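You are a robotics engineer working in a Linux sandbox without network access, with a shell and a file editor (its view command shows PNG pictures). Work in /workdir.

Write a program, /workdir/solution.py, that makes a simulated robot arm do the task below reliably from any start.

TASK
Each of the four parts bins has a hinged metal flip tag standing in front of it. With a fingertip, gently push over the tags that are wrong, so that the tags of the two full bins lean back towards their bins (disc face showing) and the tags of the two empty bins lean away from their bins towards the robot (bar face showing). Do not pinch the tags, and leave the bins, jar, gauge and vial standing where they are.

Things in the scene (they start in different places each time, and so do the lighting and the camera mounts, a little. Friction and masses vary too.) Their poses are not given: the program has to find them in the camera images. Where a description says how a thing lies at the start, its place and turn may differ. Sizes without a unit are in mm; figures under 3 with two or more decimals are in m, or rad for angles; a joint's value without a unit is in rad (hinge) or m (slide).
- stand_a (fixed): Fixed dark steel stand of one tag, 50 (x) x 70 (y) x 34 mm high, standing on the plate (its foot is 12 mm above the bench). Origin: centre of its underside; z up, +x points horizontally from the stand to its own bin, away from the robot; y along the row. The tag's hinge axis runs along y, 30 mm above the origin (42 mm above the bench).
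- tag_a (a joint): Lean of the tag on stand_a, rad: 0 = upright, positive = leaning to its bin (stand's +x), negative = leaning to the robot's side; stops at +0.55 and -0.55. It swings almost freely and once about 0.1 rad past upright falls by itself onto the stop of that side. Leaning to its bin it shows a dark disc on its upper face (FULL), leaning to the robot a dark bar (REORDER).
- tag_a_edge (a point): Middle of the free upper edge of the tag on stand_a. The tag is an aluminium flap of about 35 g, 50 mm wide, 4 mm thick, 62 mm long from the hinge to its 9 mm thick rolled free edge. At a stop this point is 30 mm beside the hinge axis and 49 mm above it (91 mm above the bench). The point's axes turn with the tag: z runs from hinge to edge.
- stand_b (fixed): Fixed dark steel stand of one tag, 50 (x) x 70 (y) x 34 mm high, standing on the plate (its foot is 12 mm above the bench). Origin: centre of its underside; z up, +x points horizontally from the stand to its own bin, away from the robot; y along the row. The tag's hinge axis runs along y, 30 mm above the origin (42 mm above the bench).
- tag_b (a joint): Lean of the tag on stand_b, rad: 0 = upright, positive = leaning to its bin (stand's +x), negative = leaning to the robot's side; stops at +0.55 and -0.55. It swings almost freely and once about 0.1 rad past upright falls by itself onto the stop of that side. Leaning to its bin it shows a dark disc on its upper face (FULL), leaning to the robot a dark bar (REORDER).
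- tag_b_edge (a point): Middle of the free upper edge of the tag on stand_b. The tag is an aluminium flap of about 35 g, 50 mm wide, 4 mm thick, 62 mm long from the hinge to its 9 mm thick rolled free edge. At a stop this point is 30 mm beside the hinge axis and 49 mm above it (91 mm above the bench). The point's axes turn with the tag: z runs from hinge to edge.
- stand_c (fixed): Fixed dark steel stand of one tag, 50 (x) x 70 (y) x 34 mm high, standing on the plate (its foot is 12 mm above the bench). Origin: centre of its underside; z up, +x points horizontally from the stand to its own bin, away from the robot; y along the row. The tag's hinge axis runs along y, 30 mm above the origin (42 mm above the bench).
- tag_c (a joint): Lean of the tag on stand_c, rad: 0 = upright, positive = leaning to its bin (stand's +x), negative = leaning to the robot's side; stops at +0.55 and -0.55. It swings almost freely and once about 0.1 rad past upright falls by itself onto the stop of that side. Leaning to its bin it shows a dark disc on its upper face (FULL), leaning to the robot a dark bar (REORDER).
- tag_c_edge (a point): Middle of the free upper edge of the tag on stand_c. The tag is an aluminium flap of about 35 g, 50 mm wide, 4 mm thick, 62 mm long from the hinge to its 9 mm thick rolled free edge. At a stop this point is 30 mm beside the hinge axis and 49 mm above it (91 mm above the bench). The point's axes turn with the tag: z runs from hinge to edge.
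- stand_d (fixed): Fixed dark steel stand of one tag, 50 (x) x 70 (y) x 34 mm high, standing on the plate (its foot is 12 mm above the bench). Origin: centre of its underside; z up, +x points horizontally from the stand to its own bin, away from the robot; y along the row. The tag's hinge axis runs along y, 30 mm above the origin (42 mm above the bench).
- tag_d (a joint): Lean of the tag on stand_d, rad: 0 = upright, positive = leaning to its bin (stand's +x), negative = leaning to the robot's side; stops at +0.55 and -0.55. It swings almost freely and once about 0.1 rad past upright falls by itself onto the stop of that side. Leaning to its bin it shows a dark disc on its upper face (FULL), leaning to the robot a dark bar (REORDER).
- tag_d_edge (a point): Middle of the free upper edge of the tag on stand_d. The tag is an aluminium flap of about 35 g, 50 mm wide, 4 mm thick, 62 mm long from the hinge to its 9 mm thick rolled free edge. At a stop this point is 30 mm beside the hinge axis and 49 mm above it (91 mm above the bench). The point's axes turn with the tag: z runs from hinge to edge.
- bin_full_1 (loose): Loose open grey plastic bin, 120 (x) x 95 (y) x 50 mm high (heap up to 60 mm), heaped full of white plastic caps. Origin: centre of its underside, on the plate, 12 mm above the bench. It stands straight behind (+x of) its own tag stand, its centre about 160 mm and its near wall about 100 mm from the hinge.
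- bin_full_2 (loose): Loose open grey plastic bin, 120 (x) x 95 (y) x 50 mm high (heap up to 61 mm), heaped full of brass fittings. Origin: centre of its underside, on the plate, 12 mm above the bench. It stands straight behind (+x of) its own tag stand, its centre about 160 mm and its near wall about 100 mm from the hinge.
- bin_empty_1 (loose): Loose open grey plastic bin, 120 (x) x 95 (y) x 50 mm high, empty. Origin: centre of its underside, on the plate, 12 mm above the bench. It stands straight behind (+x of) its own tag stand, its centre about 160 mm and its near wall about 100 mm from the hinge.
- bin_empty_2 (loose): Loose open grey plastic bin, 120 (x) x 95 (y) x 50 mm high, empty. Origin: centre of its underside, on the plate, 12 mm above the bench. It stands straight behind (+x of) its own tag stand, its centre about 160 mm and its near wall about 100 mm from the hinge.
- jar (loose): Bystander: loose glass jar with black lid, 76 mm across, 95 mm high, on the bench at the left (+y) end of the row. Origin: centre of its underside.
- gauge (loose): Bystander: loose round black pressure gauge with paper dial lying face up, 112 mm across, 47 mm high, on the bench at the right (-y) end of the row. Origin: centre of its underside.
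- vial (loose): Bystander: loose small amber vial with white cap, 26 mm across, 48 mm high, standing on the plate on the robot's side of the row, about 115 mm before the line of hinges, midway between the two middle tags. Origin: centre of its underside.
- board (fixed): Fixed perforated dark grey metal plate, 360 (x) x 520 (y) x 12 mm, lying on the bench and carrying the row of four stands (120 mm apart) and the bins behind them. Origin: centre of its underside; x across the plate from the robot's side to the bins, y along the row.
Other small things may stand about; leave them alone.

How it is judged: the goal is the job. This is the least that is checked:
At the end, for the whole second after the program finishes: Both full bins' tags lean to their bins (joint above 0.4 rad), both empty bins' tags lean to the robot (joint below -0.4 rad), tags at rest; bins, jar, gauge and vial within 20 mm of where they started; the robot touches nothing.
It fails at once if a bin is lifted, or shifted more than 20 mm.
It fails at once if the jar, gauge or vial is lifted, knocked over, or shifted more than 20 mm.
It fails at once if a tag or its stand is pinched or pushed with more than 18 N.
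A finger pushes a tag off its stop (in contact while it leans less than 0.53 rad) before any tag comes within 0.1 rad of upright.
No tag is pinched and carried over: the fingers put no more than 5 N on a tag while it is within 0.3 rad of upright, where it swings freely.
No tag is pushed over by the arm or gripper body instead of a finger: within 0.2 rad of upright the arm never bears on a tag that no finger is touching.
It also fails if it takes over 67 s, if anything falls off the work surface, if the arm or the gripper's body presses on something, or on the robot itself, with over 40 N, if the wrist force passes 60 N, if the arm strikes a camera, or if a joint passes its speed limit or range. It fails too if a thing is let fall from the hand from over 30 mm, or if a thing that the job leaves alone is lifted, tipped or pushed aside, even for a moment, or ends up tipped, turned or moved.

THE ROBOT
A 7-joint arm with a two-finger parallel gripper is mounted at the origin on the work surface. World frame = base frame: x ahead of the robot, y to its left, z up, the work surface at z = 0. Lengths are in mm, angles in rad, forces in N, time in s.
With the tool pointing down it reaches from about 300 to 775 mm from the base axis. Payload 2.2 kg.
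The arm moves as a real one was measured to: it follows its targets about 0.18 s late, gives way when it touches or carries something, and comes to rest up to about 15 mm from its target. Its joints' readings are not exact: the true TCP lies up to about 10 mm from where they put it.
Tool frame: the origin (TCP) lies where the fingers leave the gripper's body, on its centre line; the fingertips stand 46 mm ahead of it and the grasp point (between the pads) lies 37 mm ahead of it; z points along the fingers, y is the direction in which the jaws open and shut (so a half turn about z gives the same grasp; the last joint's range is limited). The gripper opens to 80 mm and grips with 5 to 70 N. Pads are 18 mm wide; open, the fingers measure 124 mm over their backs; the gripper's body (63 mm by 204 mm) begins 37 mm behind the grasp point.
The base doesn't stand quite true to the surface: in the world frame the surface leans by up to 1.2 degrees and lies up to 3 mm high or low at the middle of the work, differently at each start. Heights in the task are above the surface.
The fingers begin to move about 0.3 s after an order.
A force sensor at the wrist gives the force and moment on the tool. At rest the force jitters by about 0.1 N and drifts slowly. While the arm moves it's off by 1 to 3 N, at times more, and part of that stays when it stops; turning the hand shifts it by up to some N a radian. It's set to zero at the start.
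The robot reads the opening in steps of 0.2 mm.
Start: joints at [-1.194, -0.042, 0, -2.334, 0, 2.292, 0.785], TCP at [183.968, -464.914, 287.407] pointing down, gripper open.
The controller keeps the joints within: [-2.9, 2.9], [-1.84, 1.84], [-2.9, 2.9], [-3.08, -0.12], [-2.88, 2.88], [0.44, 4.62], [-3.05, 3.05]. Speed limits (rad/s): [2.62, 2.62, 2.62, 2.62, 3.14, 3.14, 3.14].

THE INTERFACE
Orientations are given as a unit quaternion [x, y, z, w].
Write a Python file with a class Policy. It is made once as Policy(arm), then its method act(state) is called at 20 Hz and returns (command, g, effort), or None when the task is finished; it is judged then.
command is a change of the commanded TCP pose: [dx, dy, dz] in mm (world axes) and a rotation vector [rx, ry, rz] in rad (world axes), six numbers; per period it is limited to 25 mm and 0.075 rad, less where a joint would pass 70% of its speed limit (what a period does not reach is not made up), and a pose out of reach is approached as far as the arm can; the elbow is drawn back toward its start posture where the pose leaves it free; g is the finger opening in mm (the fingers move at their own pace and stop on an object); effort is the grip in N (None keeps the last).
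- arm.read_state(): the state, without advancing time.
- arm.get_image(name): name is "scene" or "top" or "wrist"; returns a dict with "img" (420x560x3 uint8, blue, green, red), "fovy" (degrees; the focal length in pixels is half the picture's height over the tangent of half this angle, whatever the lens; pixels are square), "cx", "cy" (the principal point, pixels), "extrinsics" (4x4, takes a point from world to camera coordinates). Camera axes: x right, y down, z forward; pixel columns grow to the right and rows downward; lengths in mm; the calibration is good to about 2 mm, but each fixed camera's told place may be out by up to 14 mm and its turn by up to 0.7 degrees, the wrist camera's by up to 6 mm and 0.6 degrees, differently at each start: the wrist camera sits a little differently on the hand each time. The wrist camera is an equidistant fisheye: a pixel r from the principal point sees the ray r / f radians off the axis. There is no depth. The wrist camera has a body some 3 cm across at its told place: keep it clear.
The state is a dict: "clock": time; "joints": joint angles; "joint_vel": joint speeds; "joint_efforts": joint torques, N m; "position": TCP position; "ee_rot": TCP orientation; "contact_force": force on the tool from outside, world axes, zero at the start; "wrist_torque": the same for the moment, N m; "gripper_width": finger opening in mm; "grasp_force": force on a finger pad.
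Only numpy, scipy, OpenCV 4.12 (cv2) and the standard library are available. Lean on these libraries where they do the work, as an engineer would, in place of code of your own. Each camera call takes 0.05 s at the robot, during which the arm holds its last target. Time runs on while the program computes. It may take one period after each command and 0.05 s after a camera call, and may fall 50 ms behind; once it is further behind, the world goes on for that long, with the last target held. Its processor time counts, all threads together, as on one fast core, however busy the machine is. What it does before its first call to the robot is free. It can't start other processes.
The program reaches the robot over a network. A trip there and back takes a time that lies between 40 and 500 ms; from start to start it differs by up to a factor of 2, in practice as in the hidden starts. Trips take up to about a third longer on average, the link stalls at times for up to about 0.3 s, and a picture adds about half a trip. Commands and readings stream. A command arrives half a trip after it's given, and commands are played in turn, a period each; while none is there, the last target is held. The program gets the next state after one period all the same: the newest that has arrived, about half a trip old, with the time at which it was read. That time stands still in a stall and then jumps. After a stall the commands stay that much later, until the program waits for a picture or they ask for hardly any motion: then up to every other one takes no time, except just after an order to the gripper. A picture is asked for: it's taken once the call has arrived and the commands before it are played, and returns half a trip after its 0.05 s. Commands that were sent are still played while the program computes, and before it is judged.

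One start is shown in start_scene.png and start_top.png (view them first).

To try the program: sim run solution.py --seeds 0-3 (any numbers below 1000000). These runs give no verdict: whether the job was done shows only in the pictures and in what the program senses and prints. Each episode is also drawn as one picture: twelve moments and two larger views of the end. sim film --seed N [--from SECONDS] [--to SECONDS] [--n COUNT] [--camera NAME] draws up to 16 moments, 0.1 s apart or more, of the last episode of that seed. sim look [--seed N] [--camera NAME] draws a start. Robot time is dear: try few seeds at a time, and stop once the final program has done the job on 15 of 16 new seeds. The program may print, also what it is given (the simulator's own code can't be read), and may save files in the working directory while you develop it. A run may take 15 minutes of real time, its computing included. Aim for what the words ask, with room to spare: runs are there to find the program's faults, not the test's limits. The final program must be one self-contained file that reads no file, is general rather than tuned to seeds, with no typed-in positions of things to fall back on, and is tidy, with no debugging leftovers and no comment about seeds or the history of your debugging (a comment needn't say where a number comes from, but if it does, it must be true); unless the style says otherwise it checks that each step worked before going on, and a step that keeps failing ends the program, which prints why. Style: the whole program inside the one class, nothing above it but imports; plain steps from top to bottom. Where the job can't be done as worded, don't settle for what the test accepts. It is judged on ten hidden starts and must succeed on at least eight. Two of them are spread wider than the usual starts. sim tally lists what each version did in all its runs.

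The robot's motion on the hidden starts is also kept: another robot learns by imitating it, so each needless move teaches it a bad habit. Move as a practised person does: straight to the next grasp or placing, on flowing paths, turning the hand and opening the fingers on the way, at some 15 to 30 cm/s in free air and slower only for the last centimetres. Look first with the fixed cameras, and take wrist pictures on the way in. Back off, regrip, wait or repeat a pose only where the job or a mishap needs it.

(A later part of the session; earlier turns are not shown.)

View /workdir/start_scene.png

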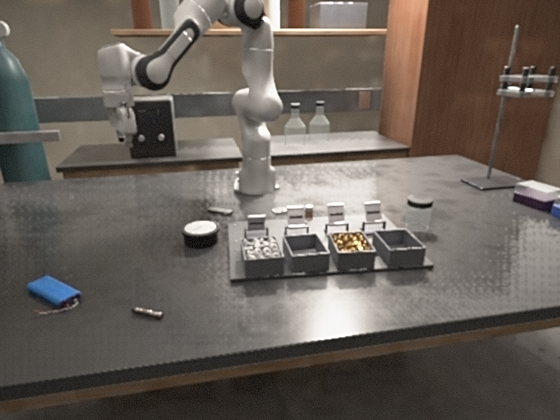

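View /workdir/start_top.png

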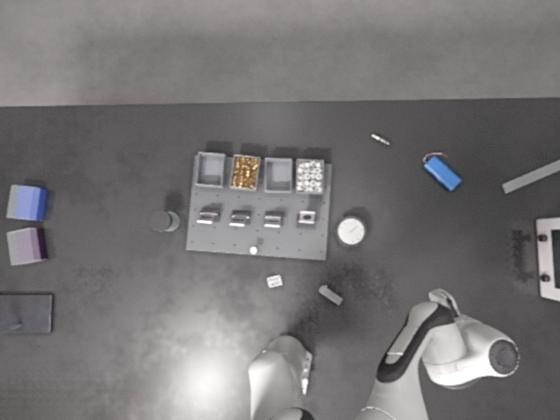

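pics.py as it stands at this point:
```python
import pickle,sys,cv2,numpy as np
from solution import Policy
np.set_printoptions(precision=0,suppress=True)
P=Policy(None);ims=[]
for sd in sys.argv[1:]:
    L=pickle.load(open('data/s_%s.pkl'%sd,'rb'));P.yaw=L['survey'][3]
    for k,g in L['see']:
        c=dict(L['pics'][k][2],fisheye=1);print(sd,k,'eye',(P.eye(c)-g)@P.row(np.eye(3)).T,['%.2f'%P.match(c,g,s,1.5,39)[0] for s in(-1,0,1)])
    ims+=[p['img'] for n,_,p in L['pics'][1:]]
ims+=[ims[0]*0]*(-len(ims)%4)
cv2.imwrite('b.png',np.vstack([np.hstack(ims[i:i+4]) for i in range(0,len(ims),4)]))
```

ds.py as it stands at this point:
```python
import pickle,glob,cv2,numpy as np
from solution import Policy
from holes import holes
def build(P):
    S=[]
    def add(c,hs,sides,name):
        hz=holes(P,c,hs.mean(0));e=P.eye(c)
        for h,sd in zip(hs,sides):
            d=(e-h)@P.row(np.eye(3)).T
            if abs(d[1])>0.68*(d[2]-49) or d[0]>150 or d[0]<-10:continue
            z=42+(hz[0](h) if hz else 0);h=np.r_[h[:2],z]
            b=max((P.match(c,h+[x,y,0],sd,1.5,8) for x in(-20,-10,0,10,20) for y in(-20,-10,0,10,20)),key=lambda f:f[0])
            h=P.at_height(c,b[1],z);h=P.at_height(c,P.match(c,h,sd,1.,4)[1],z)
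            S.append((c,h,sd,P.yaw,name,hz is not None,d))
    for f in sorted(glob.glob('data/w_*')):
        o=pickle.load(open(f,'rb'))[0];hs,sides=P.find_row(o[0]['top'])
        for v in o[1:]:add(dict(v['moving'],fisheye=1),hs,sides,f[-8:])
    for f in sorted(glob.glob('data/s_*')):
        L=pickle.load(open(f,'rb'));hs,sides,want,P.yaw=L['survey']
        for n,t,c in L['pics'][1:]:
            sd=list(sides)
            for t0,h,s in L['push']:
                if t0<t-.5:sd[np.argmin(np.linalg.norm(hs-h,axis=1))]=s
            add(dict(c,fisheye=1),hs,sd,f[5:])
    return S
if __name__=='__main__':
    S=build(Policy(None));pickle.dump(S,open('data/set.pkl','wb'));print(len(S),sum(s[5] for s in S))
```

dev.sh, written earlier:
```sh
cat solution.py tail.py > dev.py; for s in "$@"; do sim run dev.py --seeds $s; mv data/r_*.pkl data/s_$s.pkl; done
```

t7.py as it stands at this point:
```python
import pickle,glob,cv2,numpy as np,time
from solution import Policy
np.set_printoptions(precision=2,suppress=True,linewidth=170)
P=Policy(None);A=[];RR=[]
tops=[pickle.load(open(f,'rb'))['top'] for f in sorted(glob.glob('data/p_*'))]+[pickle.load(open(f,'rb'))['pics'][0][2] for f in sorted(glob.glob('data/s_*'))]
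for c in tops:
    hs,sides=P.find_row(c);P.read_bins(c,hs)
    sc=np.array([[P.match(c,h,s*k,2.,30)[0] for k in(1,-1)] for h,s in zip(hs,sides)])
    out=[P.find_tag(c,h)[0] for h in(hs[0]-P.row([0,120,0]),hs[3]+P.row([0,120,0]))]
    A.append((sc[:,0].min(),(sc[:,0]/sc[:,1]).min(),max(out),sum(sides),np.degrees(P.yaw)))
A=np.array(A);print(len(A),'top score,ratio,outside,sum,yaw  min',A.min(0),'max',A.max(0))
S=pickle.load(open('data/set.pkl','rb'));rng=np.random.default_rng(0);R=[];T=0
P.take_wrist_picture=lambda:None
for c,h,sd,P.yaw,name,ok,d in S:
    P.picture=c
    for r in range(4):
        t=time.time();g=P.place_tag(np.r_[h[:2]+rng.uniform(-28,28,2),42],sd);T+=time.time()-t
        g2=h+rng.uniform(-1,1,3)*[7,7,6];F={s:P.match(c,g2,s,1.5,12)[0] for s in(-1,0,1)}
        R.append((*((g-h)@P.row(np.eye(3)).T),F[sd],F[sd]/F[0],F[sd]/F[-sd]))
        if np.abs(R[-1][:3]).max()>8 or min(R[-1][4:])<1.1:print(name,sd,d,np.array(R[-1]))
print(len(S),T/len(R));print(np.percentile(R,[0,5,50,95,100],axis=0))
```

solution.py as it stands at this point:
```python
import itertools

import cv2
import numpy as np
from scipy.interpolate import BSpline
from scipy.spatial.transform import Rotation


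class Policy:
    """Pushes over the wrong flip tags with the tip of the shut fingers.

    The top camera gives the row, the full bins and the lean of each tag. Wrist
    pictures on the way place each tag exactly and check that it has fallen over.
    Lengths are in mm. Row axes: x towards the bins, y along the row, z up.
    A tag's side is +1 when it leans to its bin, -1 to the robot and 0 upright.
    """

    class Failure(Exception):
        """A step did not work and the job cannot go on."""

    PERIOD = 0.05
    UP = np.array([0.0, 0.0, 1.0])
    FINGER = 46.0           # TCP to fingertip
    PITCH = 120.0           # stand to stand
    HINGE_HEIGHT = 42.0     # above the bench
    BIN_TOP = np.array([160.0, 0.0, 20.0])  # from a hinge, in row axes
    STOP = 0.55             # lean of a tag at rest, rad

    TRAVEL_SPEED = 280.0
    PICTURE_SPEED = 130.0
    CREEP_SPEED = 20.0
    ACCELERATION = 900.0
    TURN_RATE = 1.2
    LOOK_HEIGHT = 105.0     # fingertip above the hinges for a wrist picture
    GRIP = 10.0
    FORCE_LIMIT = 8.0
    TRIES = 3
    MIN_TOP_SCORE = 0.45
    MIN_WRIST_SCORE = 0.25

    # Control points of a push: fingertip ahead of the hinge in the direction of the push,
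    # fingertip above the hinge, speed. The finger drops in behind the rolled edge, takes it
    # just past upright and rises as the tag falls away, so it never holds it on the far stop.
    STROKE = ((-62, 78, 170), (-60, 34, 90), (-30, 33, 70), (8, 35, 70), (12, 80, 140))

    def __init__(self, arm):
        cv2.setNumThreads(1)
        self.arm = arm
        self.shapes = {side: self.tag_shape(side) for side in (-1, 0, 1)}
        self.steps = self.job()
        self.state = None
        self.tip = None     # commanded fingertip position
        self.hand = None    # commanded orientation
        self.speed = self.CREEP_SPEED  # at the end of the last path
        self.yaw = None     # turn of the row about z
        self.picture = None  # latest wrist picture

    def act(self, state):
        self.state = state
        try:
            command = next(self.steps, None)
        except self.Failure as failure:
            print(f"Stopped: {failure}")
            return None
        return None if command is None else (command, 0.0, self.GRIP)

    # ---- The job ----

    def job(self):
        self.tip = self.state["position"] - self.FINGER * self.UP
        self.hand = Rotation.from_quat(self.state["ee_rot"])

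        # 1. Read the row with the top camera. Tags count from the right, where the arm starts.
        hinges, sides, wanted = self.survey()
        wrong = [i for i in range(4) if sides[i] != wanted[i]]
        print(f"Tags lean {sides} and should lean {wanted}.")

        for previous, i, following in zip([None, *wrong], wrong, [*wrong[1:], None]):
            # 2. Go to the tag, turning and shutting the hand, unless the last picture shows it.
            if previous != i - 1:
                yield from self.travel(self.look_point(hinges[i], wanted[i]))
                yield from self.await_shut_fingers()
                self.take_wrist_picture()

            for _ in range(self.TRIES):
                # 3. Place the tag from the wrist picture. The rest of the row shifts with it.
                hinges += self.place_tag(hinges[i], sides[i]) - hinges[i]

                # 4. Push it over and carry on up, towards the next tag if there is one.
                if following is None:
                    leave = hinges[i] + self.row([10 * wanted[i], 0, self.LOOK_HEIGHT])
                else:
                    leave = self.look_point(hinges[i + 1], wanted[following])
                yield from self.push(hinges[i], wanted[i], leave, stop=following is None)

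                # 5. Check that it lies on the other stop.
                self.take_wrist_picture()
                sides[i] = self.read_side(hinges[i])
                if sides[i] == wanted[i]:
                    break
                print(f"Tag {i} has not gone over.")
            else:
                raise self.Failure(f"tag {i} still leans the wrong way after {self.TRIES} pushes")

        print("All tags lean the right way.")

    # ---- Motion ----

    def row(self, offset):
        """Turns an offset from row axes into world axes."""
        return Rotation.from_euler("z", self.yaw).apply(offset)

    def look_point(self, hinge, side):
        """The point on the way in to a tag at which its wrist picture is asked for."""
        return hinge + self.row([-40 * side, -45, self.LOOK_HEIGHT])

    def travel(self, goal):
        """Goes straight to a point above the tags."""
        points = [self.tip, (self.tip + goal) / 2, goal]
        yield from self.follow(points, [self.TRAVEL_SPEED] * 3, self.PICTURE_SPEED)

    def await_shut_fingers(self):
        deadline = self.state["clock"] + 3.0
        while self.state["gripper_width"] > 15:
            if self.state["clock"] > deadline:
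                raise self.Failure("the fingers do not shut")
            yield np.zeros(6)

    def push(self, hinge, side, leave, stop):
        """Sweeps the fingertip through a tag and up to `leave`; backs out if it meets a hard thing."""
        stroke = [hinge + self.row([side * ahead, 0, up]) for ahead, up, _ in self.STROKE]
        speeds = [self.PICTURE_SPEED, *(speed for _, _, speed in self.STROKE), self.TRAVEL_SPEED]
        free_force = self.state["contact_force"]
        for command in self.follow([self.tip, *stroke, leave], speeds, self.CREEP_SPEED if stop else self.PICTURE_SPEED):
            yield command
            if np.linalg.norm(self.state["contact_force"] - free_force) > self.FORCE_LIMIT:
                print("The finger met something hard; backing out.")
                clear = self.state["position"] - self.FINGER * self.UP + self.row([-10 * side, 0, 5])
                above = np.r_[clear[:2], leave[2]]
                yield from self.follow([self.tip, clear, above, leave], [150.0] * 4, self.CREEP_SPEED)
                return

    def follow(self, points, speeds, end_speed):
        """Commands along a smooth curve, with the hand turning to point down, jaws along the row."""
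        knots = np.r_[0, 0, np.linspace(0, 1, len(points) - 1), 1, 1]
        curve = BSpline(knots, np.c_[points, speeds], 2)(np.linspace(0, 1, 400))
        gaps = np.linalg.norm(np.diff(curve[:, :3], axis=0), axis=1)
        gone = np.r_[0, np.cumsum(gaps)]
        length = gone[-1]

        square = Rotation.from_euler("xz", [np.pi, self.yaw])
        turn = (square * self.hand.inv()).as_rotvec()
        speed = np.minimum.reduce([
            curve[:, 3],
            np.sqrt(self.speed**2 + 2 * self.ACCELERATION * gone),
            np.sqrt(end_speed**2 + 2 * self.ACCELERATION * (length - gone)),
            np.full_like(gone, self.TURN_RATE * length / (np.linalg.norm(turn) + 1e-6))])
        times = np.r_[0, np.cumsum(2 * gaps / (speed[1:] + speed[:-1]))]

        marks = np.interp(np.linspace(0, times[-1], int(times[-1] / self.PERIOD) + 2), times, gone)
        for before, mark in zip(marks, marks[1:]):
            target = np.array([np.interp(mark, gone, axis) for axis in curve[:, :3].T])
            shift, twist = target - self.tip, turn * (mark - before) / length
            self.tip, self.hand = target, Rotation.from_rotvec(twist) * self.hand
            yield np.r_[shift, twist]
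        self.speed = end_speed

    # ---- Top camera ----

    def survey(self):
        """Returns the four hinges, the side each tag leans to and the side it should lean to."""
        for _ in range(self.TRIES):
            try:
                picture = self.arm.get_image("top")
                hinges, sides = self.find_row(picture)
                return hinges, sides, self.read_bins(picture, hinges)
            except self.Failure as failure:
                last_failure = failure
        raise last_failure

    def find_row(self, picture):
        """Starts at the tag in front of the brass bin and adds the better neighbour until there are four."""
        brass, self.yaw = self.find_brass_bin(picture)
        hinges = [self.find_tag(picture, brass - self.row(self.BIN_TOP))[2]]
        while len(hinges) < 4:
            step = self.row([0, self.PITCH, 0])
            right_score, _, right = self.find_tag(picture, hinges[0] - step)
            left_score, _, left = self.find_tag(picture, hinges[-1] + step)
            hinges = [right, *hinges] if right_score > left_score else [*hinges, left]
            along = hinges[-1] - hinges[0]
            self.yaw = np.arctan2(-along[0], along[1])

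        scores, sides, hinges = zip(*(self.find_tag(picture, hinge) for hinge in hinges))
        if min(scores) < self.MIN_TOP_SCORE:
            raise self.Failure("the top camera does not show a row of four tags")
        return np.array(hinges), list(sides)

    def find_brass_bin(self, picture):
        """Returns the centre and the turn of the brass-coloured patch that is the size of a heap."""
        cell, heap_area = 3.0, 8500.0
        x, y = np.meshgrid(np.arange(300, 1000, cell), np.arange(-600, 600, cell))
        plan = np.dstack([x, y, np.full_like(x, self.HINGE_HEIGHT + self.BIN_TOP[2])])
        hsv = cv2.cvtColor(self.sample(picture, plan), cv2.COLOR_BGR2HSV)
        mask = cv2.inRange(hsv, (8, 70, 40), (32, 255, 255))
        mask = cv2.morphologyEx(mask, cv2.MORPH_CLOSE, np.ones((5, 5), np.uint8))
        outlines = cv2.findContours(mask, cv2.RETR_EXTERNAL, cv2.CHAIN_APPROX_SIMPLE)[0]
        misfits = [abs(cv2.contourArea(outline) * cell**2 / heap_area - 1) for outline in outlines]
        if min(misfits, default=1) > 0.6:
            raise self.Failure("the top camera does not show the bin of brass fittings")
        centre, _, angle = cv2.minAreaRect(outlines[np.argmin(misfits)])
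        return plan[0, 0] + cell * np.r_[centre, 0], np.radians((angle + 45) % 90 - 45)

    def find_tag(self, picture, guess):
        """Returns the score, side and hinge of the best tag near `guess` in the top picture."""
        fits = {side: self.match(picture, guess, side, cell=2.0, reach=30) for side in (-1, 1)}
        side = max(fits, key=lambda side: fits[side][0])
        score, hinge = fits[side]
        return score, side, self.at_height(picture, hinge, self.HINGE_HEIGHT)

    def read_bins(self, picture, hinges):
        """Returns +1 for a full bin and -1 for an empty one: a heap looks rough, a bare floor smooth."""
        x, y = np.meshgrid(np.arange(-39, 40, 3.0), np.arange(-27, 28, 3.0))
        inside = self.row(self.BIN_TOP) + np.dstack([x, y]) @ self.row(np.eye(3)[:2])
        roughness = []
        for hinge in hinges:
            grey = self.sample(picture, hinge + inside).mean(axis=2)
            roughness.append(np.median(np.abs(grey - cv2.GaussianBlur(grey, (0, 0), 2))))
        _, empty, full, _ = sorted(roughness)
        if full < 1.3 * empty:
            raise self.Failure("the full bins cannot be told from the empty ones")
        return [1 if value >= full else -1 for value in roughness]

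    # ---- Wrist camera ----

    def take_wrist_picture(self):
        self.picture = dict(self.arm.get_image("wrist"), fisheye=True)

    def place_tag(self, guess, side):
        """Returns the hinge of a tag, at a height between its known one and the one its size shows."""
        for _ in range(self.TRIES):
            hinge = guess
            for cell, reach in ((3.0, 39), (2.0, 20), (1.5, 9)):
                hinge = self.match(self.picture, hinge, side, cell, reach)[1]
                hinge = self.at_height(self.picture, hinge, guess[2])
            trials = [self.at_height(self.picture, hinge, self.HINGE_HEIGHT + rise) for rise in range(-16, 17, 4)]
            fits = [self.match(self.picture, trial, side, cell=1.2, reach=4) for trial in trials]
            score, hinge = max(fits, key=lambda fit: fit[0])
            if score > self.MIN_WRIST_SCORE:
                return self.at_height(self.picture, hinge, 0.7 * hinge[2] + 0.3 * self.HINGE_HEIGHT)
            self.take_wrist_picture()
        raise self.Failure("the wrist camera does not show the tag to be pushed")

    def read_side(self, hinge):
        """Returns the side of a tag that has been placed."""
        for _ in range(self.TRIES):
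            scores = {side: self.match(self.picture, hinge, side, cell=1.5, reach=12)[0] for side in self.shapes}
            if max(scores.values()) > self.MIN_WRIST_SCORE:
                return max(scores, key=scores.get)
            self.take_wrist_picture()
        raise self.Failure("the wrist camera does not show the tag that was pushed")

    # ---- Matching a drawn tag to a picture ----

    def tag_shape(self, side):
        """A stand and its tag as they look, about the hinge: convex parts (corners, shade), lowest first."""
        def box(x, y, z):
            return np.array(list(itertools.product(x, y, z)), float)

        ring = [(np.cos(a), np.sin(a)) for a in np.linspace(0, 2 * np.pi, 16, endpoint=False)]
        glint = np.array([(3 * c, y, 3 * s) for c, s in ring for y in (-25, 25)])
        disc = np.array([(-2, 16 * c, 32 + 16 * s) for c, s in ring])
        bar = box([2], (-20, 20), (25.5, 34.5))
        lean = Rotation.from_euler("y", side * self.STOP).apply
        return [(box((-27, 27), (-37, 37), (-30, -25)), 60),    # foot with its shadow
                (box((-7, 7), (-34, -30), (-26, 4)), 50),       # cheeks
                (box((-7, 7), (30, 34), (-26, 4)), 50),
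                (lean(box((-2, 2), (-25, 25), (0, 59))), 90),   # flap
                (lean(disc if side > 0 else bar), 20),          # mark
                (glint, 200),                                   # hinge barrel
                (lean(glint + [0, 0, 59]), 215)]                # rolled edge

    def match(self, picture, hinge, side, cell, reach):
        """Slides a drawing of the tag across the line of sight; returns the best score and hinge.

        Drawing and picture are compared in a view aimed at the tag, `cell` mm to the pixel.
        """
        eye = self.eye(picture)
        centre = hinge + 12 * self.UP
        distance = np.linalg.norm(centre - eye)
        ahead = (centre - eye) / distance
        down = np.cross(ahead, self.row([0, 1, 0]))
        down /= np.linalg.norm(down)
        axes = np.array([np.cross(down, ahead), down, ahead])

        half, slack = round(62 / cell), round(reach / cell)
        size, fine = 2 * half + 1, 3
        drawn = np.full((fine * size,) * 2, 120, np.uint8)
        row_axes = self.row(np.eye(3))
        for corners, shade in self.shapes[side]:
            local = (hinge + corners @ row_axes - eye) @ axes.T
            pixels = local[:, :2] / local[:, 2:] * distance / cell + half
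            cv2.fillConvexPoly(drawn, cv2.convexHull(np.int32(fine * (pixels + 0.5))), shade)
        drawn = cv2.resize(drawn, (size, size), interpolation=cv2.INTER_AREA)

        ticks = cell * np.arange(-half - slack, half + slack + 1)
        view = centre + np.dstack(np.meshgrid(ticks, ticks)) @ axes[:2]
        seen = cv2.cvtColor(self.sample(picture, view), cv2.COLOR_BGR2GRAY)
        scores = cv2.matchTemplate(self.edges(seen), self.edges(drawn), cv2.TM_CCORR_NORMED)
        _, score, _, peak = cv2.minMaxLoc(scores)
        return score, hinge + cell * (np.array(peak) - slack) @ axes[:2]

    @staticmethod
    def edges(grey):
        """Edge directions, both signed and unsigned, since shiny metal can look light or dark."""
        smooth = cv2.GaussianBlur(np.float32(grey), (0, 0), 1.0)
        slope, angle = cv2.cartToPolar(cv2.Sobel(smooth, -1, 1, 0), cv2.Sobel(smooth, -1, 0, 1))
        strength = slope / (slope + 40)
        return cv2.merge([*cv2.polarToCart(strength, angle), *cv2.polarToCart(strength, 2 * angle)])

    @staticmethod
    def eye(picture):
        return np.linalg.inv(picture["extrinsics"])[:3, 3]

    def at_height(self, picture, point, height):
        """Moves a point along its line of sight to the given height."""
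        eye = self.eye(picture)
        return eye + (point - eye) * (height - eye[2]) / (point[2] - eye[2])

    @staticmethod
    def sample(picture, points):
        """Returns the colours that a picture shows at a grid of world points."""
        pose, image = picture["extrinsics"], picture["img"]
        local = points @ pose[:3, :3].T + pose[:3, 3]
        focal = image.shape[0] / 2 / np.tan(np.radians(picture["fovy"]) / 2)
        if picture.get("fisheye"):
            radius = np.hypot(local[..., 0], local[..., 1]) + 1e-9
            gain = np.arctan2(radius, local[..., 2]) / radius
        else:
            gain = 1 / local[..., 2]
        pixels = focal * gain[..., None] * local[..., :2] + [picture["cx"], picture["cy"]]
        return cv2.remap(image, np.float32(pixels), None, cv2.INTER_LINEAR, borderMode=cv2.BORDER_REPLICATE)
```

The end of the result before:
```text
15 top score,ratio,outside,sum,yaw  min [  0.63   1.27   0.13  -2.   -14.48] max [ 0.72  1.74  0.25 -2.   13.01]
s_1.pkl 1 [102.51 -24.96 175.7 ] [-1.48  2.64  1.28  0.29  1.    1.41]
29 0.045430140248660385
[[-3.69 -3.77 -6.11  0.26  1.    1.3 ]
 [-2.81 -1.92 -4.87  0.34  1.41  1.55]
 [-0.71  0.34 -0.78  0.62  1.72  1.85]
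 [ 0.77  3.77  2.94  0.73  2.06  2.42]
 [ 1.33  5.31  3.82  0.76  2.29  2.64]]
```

```bash
cd /workdir; mv data/s_2.pkl data/s_2old.pkl; mv data/s_0.pkl data/s_0old.pkl; mv data/s_1.pkl data/s_1old.pkl; sh dev.sh 0 1 3 5 | grep -v '^1 run'; python3 plot.py 0 1 3 5; python3 pics.py 0 1 3 5
```

View /workdir/a.png

View /workdir/b.png

```text
seed 0: ran (10.26 s)
  peaks (forces smoothed over 0.04 s; joint_speed as a share of its limit): {'wrist_N': 4.74, 'joint_speed': 0.14}
  printed:
    Tags lean [-1, -1, 1, -1] and should lean [-1, 1, -1, 1].
    All tags lean the right way.
seed 0 drawn, picture: /workdir/pics/film_19_0.png
seed 1: ran (6.37 s)
  peaks (forces smoothed over 0.04 s; joint_speed as a share of its limit): {'wrist_N': 1.73, 'joint_speed': 0.22}
  printed:
    Tags lean [1, -1, -1, -1] and should lean [1, -1, -1, 1].
    All tags lean the right way.
seed 1 drawn, picture: /workdir/pics/film_20_1.png
seed 3: ran (5.07 s)
  peaks (forces smoothed over 0.04 s; joint_speed as a share of its limit): {'wrist_N': 1.64, 'joint_speed': 0.22}
  printed:
    Tags lean [-1, -1, 1, -1] and should lean [1, -1, 1, -1].
    All tags lean the right way.
seed 3 drawn, picture: /workdir/pics/film_21_3.png
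seed 5: ran (11.68 s)
  peaks (forces smoothed over 0.04 s; joint_speed as a share of its limit): {'wrist_N': 1.85, 'joint_speed': 0.17}
  printed:
    Tags lean [-1, -1, -1, 1] and should lean [1, 1, -1, -1].
    All tags lean the right way.
seed 5 drawn, picture: /workdir/pics/film_22_5.png
0 2 eye [109.  37. 177.] ['0.27', '0.31', '0.48']
0 3 eye [ 62.  51. 179.] ['0.40', '0.28', '0.26']
0 4 eye [ 93.  -0. 167.] ['0.23', '0.32', '0.44']
1 2 eye [ 93.  -1. 165.] ['0.18', '0.23', '0.31']
3 2 eye [ 92.   1. 167.] ['0.26', '0.31', '0.47']
5 2 eye [ 72.  51. 178.] ['0.29', '0.33', '0.58']
5 3 eye [109.  43. 180.] ['0.27', '0.27', '0.47']
5 5 eye [ 78.   5. 169.] ['0.45', '0.35', '0.28']
```

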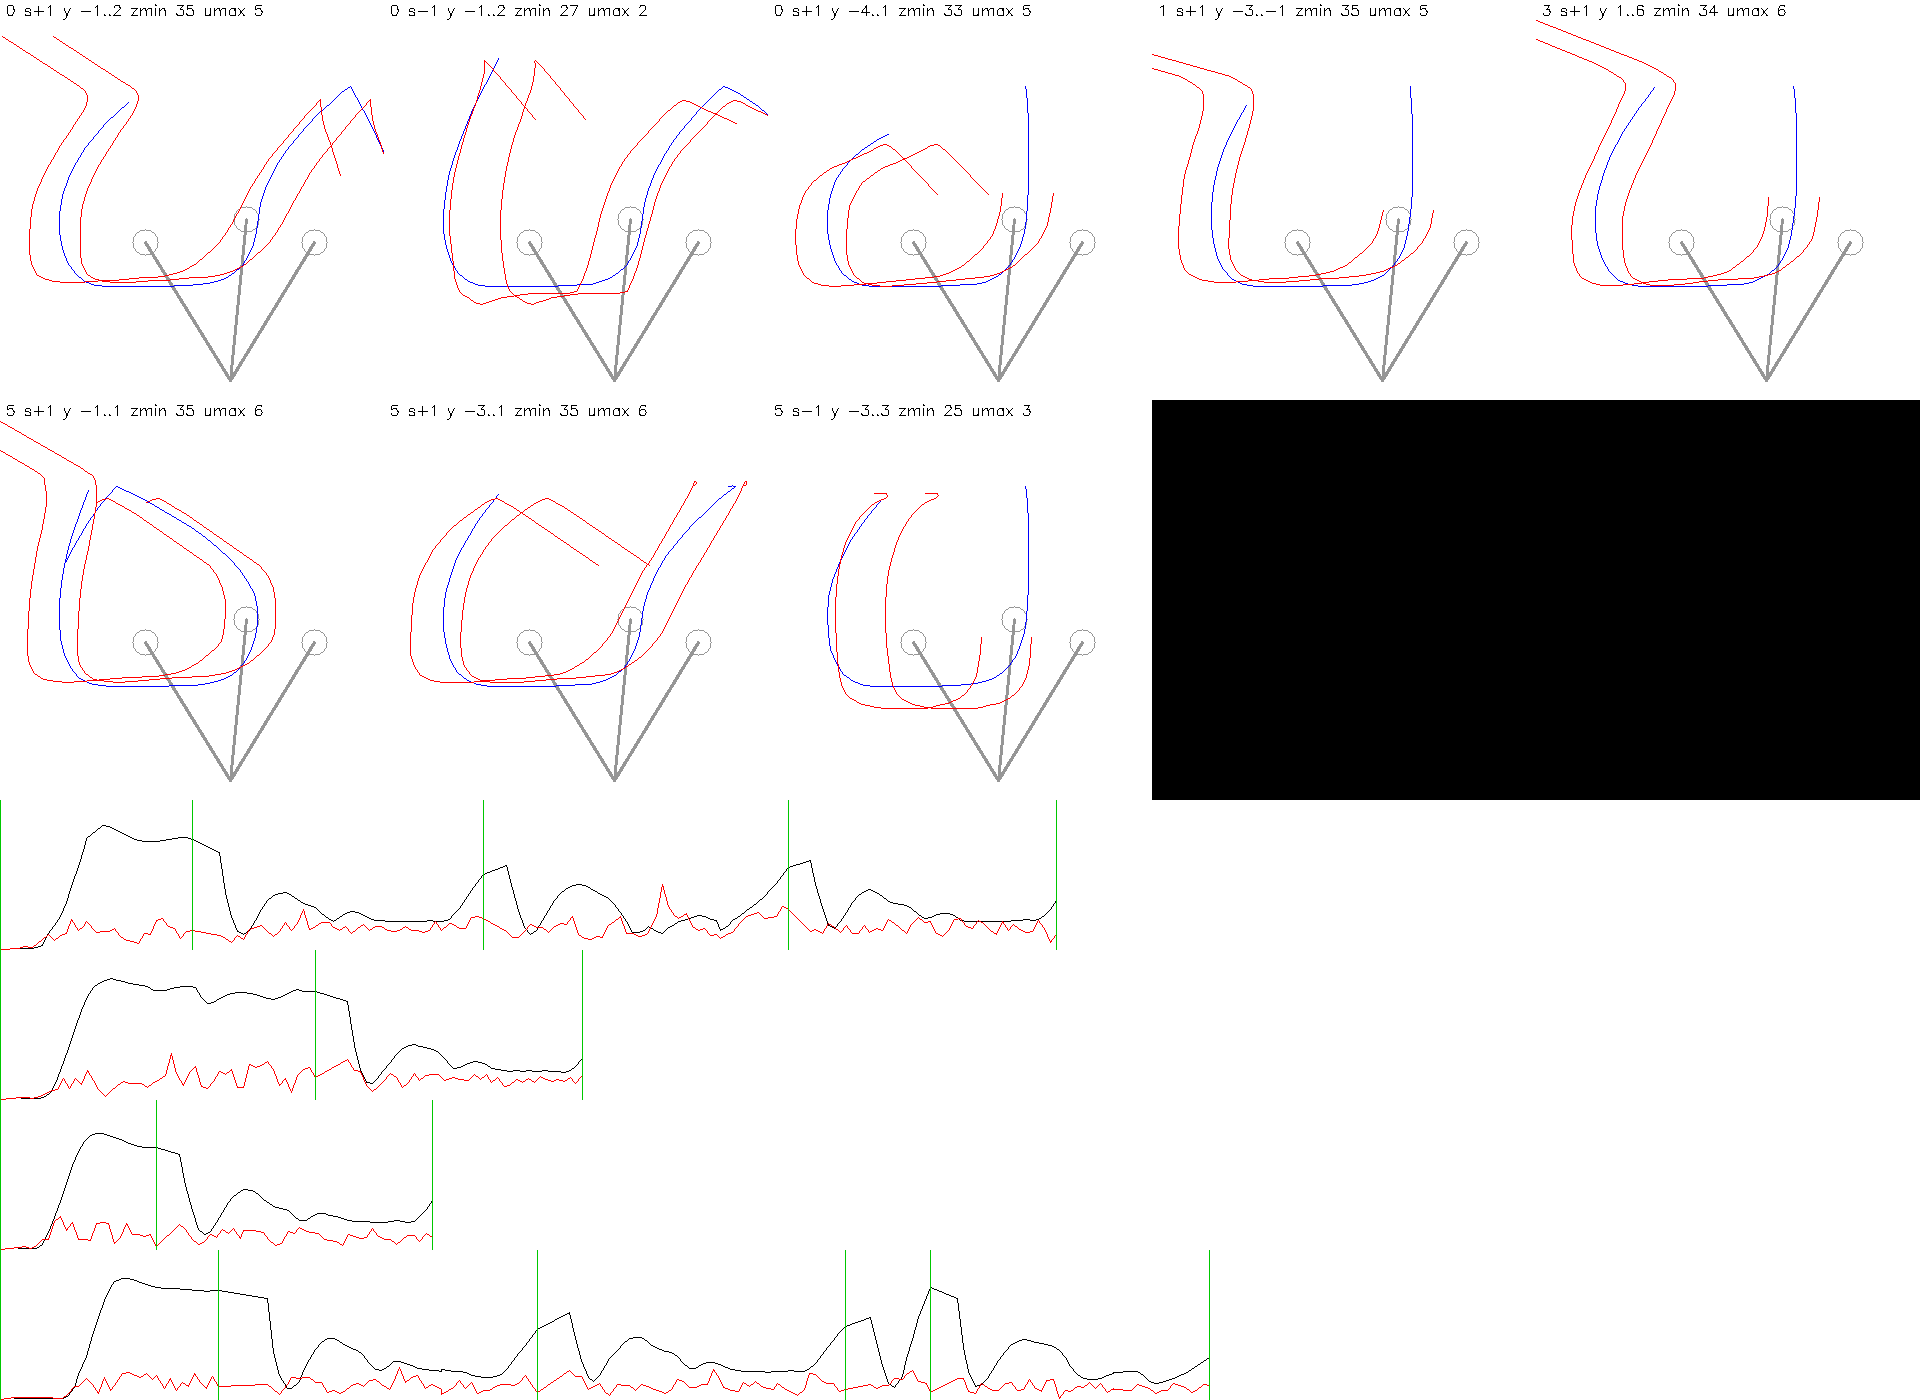

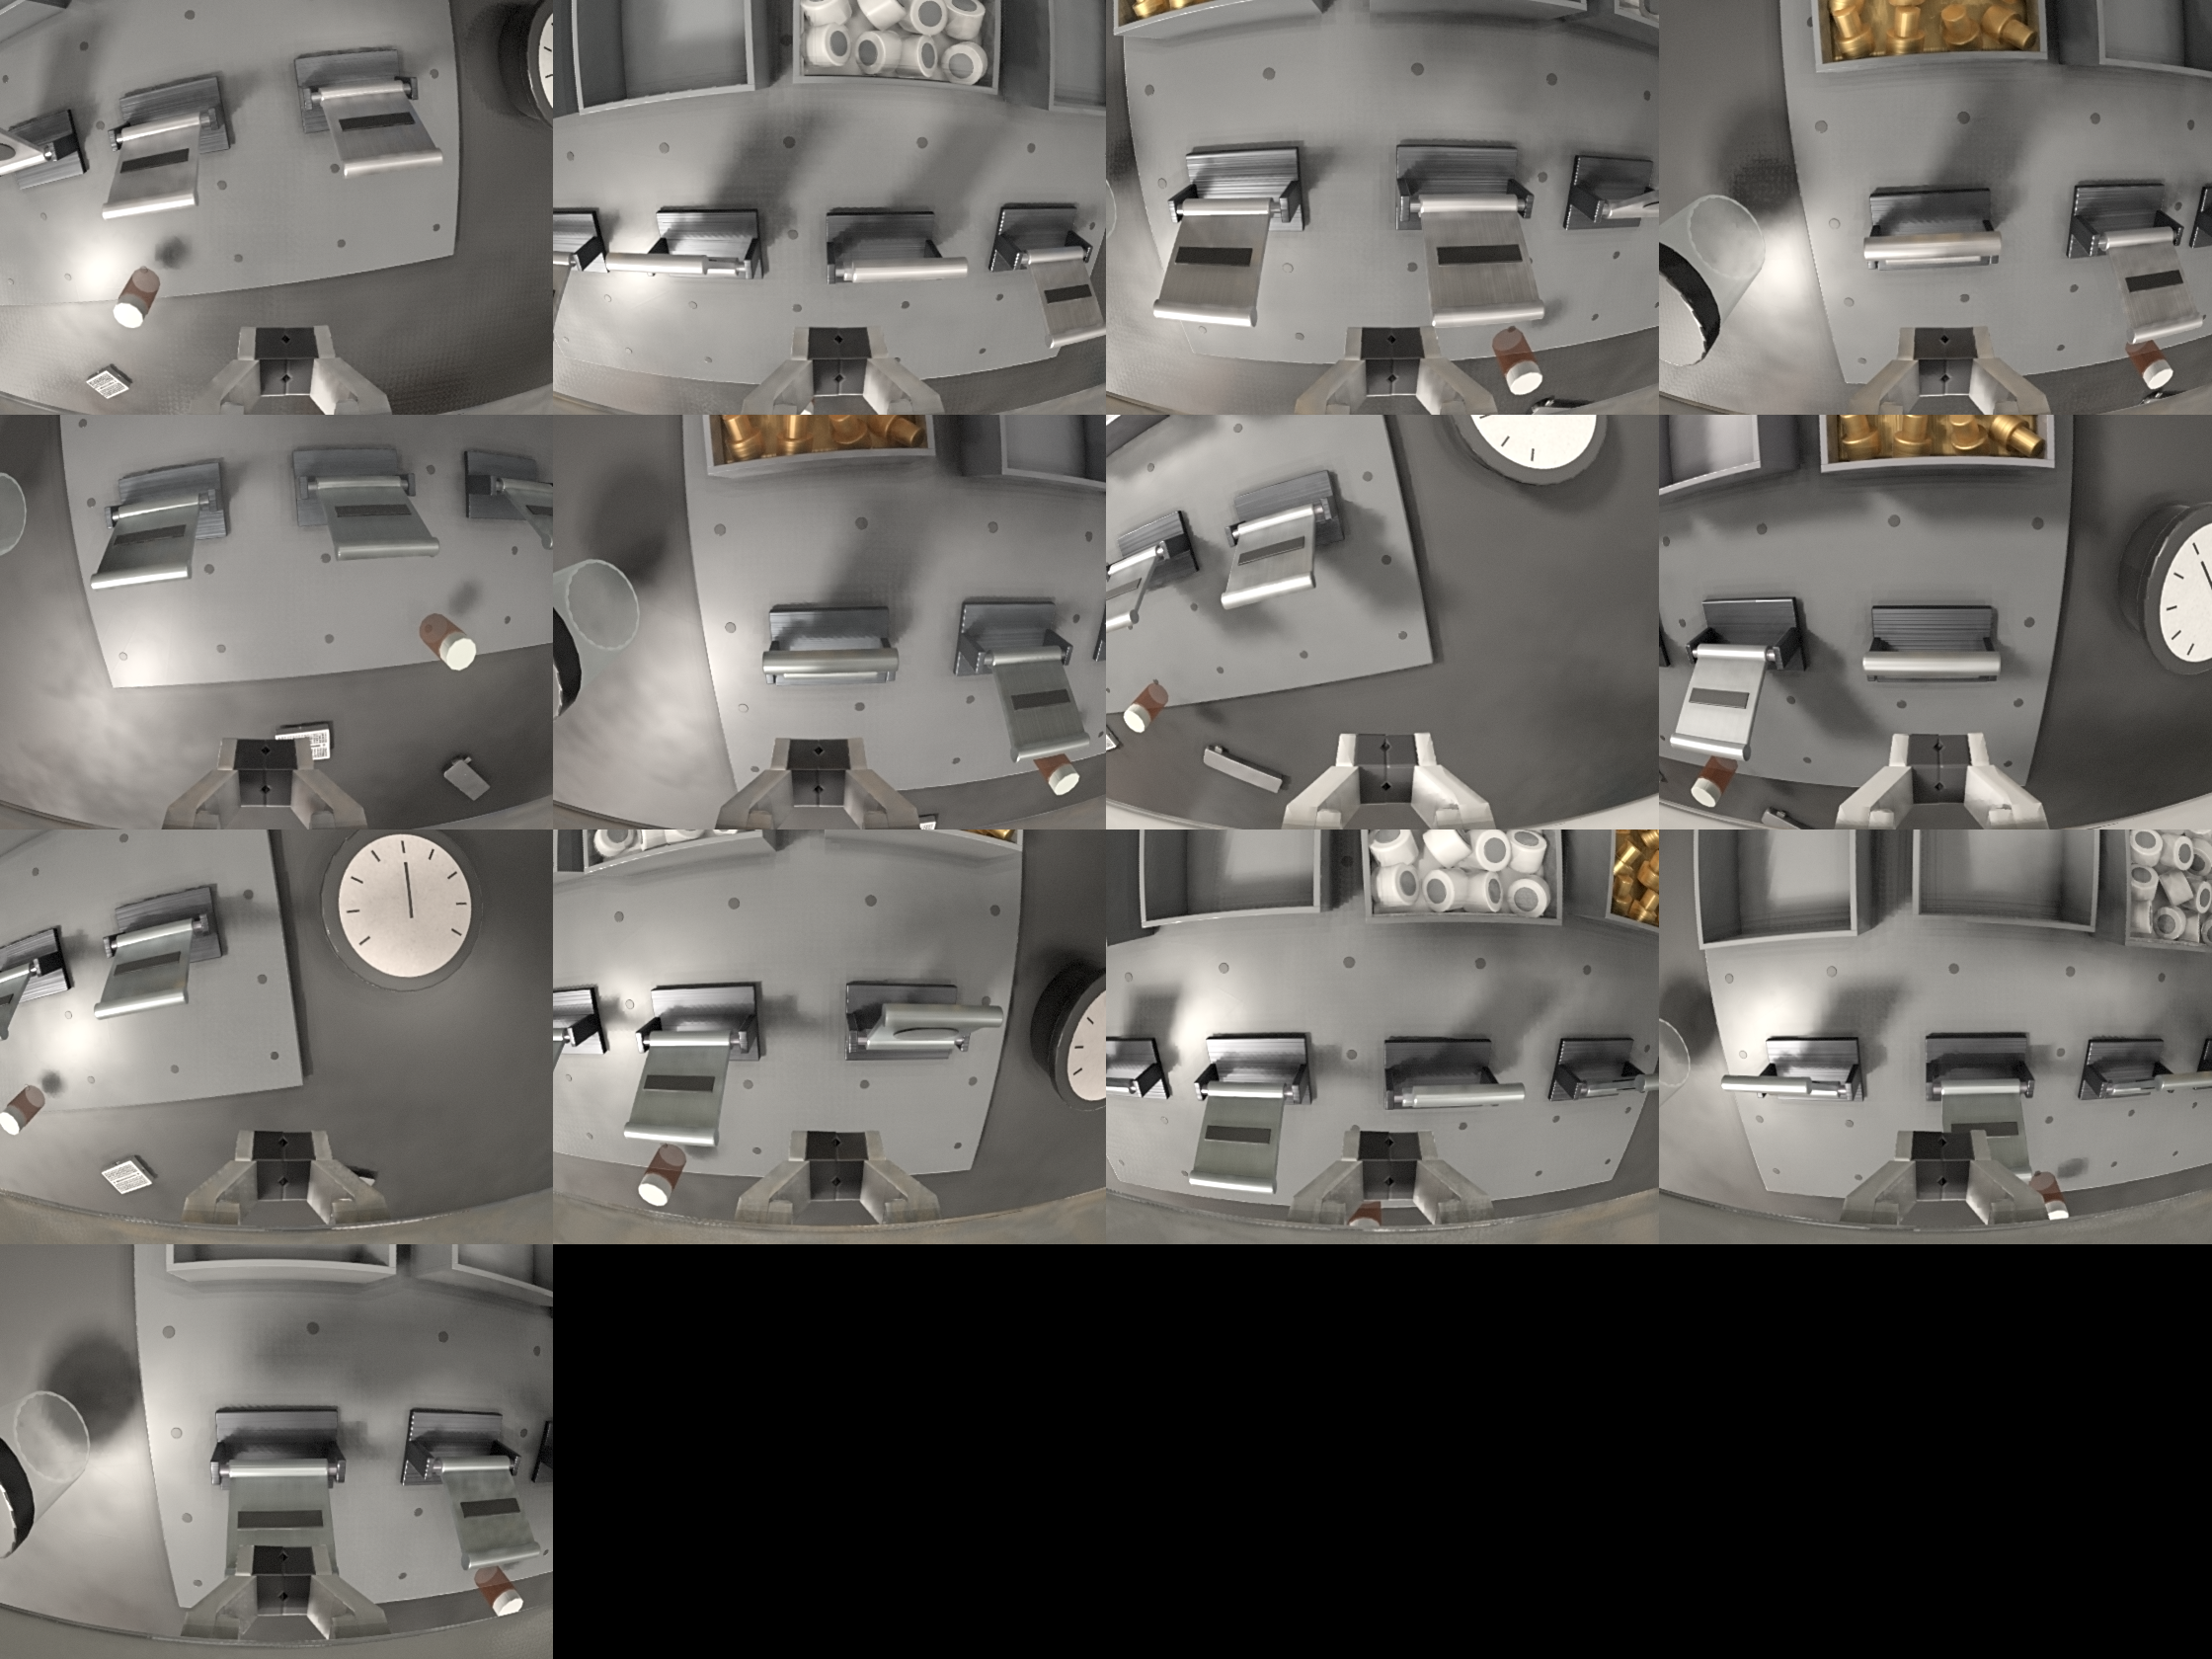

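```bash
cd /workdir; python3 ds.py; python3 - <<'E'
s=open('solution.py').read()
def between(a,b,new):
    global s
    i=s.index(a);j=s.index(b,i);s=s[:i]+new+s[j:]
between("        for previous, i, following","                # 5.",'''        # 2. Go to the first wrong tag, turning and shutting the hand on the way.
        if wrong:
            yield from self.travel(hinges[wrong[0]] + self.row([-45 * wanted[wrong[0]], -40, self.LOOK_HEIGHT]))
            yield from self.await_shut_fingers()
            self.take_wrist_picture()

        for i, following in itertools.zip_longest(wrong, wrong[1:]):
            for _ in range(self.TRIES):
                # 3. Place the tag from the wrist picture. The rest of the row shifts with it.
                hinges += self.place_tag(hinges[i], sides[i]) - hinges[i]

                # 4. Push it over. Carry on in an arc that shows both this tag and the next, or draw back.
                if following is None:
                    leave = hinges[i] + self.row([-35, 0, self.LOOK_HEIGHT])
                else:
                    height = self.LOOK_HEIGHT + 40 * (following - i - 1)
                    leave = (hinges[i] + hinges[following]) / 2 + self.row([-40 * wanted[following], 18, height])
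                yield from self.push(hinges[i], wanted[i], leave, stop=following is None)

''')
between("    def look_point","    def travel","")
between("    STROKE = ","\n    def __init__",'''    # Pushes towards the robot are aimed higher and longer: the arm runs low and short in them.
    STROKES = {1: ((-59, 78, 190), (-60, 34, 90), (-30, 33, 70), (8, 34, 70), (12, 80, 150)),
               -1: ((-70, 84, 190), (-68, 42, 90), (-30, 42, 70), (10, 43, 70), (14, 86, 150))}
''')
s=s.replace("in self.STROKE]","in self.STROKES[side]]").replace("in self.STROKE)","in self.STROKES[side])")
between("    def place_tag","    def read_side",'''    def place_tag(self, guess, side):
        """Returns the hinge of the tag near `guess`."""
        for _ in range(self.TRIES):
            height = self.hinge_height(guess)
            hinge = np.r_[guess[:2], height]
            for cell, reach in ((3.0, 39), (2.0, 20), (1.5, 9)):
                score, hinge = self.match(self.picture, hinge, side, cell, reach)
                hinge = self.at_height(self.picture, hinge, height)
            if score > self.MIN_WRIST_SCORE:
                return hinge
            self.take_wrist_picture()
        raise self.Failure("the wrist camera does not show the tag to be pushed")

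    def hinge_height(self, guess):
        """Corrects the height of a hinge by how far apart the plate's holes around it look."""
        cell = 1.0
        x, y = np.meshgrid(np.arange(-135, 85, cell), np.arange(-140, 140, cell), indexing="ij")
        plate = guess - self.PLATE_BELOW * self.UP
        plan = plate + np.dstack([x, y]) @ self.row(np.eye(3)[:2])
        grey = cv2.cvtColor(self.sample(self.picture, plan), cv2.COLOR_BGR2GRAY)
        hole = cv2.GaussianBlur(cv2.circle(np.full((15, 15), 200, np.uint8), (7, 7), 3, 100, -1), (0, 0), 0.8)
        scores = cv2.matchTemplate(grey, hole, cv2.TM_CCOEFF_NORMED)
        holes = cell * np.argwhere((scores > 0.7) & (scores == cv2.dilate(scores, np.ones((15, 15)))))

        seen = np.abs(holes[:, None] - holes).reshape(-1, 2)
        true = np.round(seen / self.HOLE_PITCH) * self.HOLE_PITCH
        span = np.linalg.norm(true, axis=1)
        on_grid = (np.linalg.norm(seen - true, axis=1) < 0.09 * span) & (span < 170)
        self.n=on_grid.sum()
        if on_grid.sum() < 8:
            print("Too few holes in view; keeping the height.")
            return guess[2]
        scale = np.median(np.linalg.norm(seen[on_grid], axis=1) / span[on_grid])
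        return guess[2] + (self.eye(self.picture)[2] - plate[2]) * (1 - 1 / scale)

''')
s=s.replace("    BIN_TOP =","    PLATE_BELOW = 30.0      # hinge to the plate\n    HOLE_PITCH = np.array([60.0, 80.0])     # of the plate, in row axes\n    BIN_TOP =")
s=s.replace("MIN_WRIST_SCORE = 0.25","MIN_WRIST_SCORE = 0.22")
open('solution.py','w').write(s)
E
python3 t7.py; cat > t8.py <<'E'
import pickle,cv2,numpy as np,time
from solution import Policy
np.set_printoptions(precision=1,suppress=True,linewidth=170)
P=Policy(None);S=pickle.load(open('data/set.pkl','rb'))
for P.picture,h,sd,P.yaw,name,ok,d in S:
    t=time.time();z=[P.hinge_height(np.r_[h[:2],h[2]+e])-h[2] for e in(-12,12,0)]
    print(name,sd,ok,d,'%.1f'%(h[2]-42),np.array(z),P.n,'%.0fms'%((time.time()-t)*333))
L=pickle.load(open('data/s_0.pkl','rb'));print([p[1] for p in L['push']])
E
python3 t8.py
```

```text
48 47
19 top score,ratio,outside,sum,yaw  min [  0.63   1.24   0.13  -2.   -14.48] max [ 0.72  1.74  0.25 -2.   13.01]
Too few holes in view; keeping the height.
s_0.pkl 1 [ 13.94 -80.69 208.38] [-0.25 -0.1  -0.49  0.32  0.84  0.54]
s_0.pkl 1 [ 13.94 -80.69 208.38] [-0.48 -0.63 -1.51  0.32  0.82  0.54]
s_0.pkl 1 [ 13.94 -80.69 208.38] [-0.31 -0.01 -1.95  0.32  0.84  0.52]
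s_0.pkl 1 [ 13.94 -80.69 208.38] [ 0.6  -0.13 -1.76  0.32  0.82  0.53]
2869.pkl -1 True [ 78.1  85.9 293.6] -0.8 [ 0.2 -0.1  0.1] 34 7ms
2869.pkl 1 True [ 85.5 -32.3 293.6] -1.3 [ 0.3 -1.   0.1] 48 6ms
2869.pkl -1 True [  82.8 -152.4  293.6] -1.9 [ 0.2 -0.   0.1] 32 5ms
2869.pkl -1 True [ 64.5  18.1 245.9] 1.7 [-1.2 -1.7 -0.5] 24 6ms
2869.pkl -1 True [  61.8 -103.9  245.9] 2.2 [-1.6 -1.7 -2.1] 26 6ms
2869.pkl -1 True [ 41.1 -12.1 197.1] 1.0 [-0.6  0.8  0.1] 32 6ms
2869.pkl -1 True [ 53.4 -29.2 183.9] 2.7 [-1.3 -1.5 -1.4] 32 6ms
8770.pkl -1 True [ 73.8 -98.4 293.6] -0.0 [-0.8  0.   0.2] 40 6ms
8770.pkl -1 True [ 48.1  84.9 241.9] 1.8 [-0.4  0.4  0.1] 44 6ms
8770.pkl 1 True [ 49.4 -39.1 241.9] 0.8 [ 0.1 -1.4  0.2] 54 7ms
8770.pkl -1 True [ 30.3  41.1 197.1] 1.7 [-2.2  0.9  0.3] 16 6ms
8770.pkl 1 True [ 31.6 -83.  197.1] 0.9 [-0.4 -1.6 -1.6] 22 6ms
8770.pkl 1 True [ 45.2  22.2 183.9] 0.7 [ 0.6 -0.1  0.2] 42 5ms
1891.pkl -1 True [ 13.3 -21.9 291.9] 3.9 [-0.3 -1.3  0. ] 40 6ms
1891.pkl -1 True [  19.4 -144.4  291.9] 1.5 [-1.4 -2.  -1.8] 34 6ms
1891.pkl -1 True [ 54.7  14.1 245.8] 4.5 [-0.7 -1.6  0. ] 34 5ms
1891.pkl 1 True [  52.6 -104.2  245.8] 2.5 [-1.4 -1.7 -1.6] 58 6ms
1891.pkl -1 True [ 21.8  -5.5 197. ] 3.6 [-0.2 -2.1  0. ] 20 6ms
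1891.pkl -1 True [ 74.6  86.6 183.5] 5.4 [-1.5 -0.9  0. ] 26 6ms
1891.pkl 1 True [ 72.5 -31.7 183.5] 3.5 [-0.2 -1.2 -1.3] 46 6ms
s_0.pkl -1 True [  9.9  39.5 208.4] 5.3 [-0.4 -1.3 -0.6] 28 6ms
s_0.pkl 1 True [ 13.9 -80.7 208.4] 5.9 [-0.3 -1.  -2.6] 20 6ms
s_0.pkl 1 True [101.3  26.  179.5] 5.0 [-1.6 -0.7 -1.1] 42 6ms
s_0.pkl -1 True [ 98.3 -85.9 179.5] 5.9 [ 0.3 -0.7  0.4] 12 6ms
s_0.pkl -1 True [ 56.2  37.7 167.3] 6.6 [ 0.  -1.  -0.8] 36 6ms
s_0.pkl 1 True [ 82.9 -11.6 171.2] 8.2 [-1.8 -1.4 -1.6] 26 6ms
s_0old.pkl -1 True [ 31.3  41.3 208.1] 5.1 [-0.3 -0.5 -0.8] 44 6ms
s_0old.pkl -1 True [ 35.3 -78.9 208.1] 5.7 [-0.3  0.5 -0.5] 28 6ms
s_0old.pkl 1 True [ 88.9  25.9 181.9] 5.3 [-1.5 -0.8 -0.7] 42 6ms
s_0old.pkl 1 True [ 86.  -86.  181.9] 6.1 [ 1.  -0.1 -0.1] 12 6ms
s_1.pkl -1 True [  5.6  34.8 208.2] 5.1 [0.3 0.4 1.2] 24 6ms
s_1.pkl 1 True [  7.5 -83.3 208.2] 4.9 [0.1 0.1 0.5] 20 6ms
s_1.pkl 1 True [ 98.7 -21.1 168.3] 4.1 [ 0.3 -0.2  0. ] 28 6ms
s_1old.pkl -1 True [ 29.8  36.2 207.9] 5.0 [0.1 0.4 0. ] 34 6ms
s_1old.pkl -1 True [ 31.2 -81.9 207.9] 4.8 [-0.3  0.4  0. ] 28 5ms
s_1old.pkl 1 True [102.5 -25.  175.7] 4.3 [0.5 0.3 0. ] 34 5ms
s_2old.pkl -1 True [ 33.3 -75.3 209.8] -3.4 [ 0.2 -0.1  0.1] 30 5ms
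s_2old.pkl 1 True [ 78.3 -14.6 164.1] -2.6 [-0.4 -0.2  0.1] 46 6ms
s_3.pkl 1 True [  1.2 -64.9 211.4] -1.2 [-1.2 -2.5 -2.2] 20 6ms
s_3.pkl 1 True [ 89.    2.1 163.7] 0.2 [-2.6 -2.7 -3.2] 22 6ms
s_5.pkl 1 False [ 15.3 -81.6 207.8] 0.0 [-3.9 -3.7 -2.9] 10 6ms
s_5.pkl 1 True [ 80.7  40.1 175.1] -2.8 [-0.  -0.4  0.1] 36 6ms
s_5.pkl 1 True [ 81.3 -84.1 175.1] -2.2 [ 0.2 -0.4  0.1] 22 6ms
s_5.pkl 1 True [116.4  34.8 177.3] -1.2 [ 0.3 -1.8 -0.4] 20 6ms
Too few holes in view; keeping the height.
s_5.pkl -1 True [113.  -85.3 177.3] -0.1 [ 1.  12.   0.9] 10 5ms
s_5.pkl -1 True [119.2  25.  195.1] 0.9 [-0.7 -1.1  0.1] 26 5ms
s_5.pkl -1 True [121.9 -90.9 195.1] 2.0 [-0.7  0.  -0.8] 26 6ms
s_5.pkl -1 True [ 86.1  -0.5 169.4] 3.7 [-2.1 -1.  -1.1] 22 5ms
[array([ 479.1, -192.3,   44.7]), array([510.6, -86.8,  30.7]), array([539.9,  37.6,  46.6])]
Traceback (most recent call last):
  File "/workdir/t7.py", line 17, in <module>
    t=time.time();g=P.place_tag(np.r_[h[:2]+rng.uniform(-28,28,2),42],sd);T+=time.time()-t
                    ~~~~~~~~~~~^^^^^^^^^^^^^^^^^^^^^^^^^^^^^^^^^^^^^^^^^^
  File "/workdir/solution.py", line 250, in place_tag
    raise self.Failure("the wrist camera does not show the tag to be pushed")
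solution.Policy.Failure: the wrist camera does not show the tag to be pushed
```

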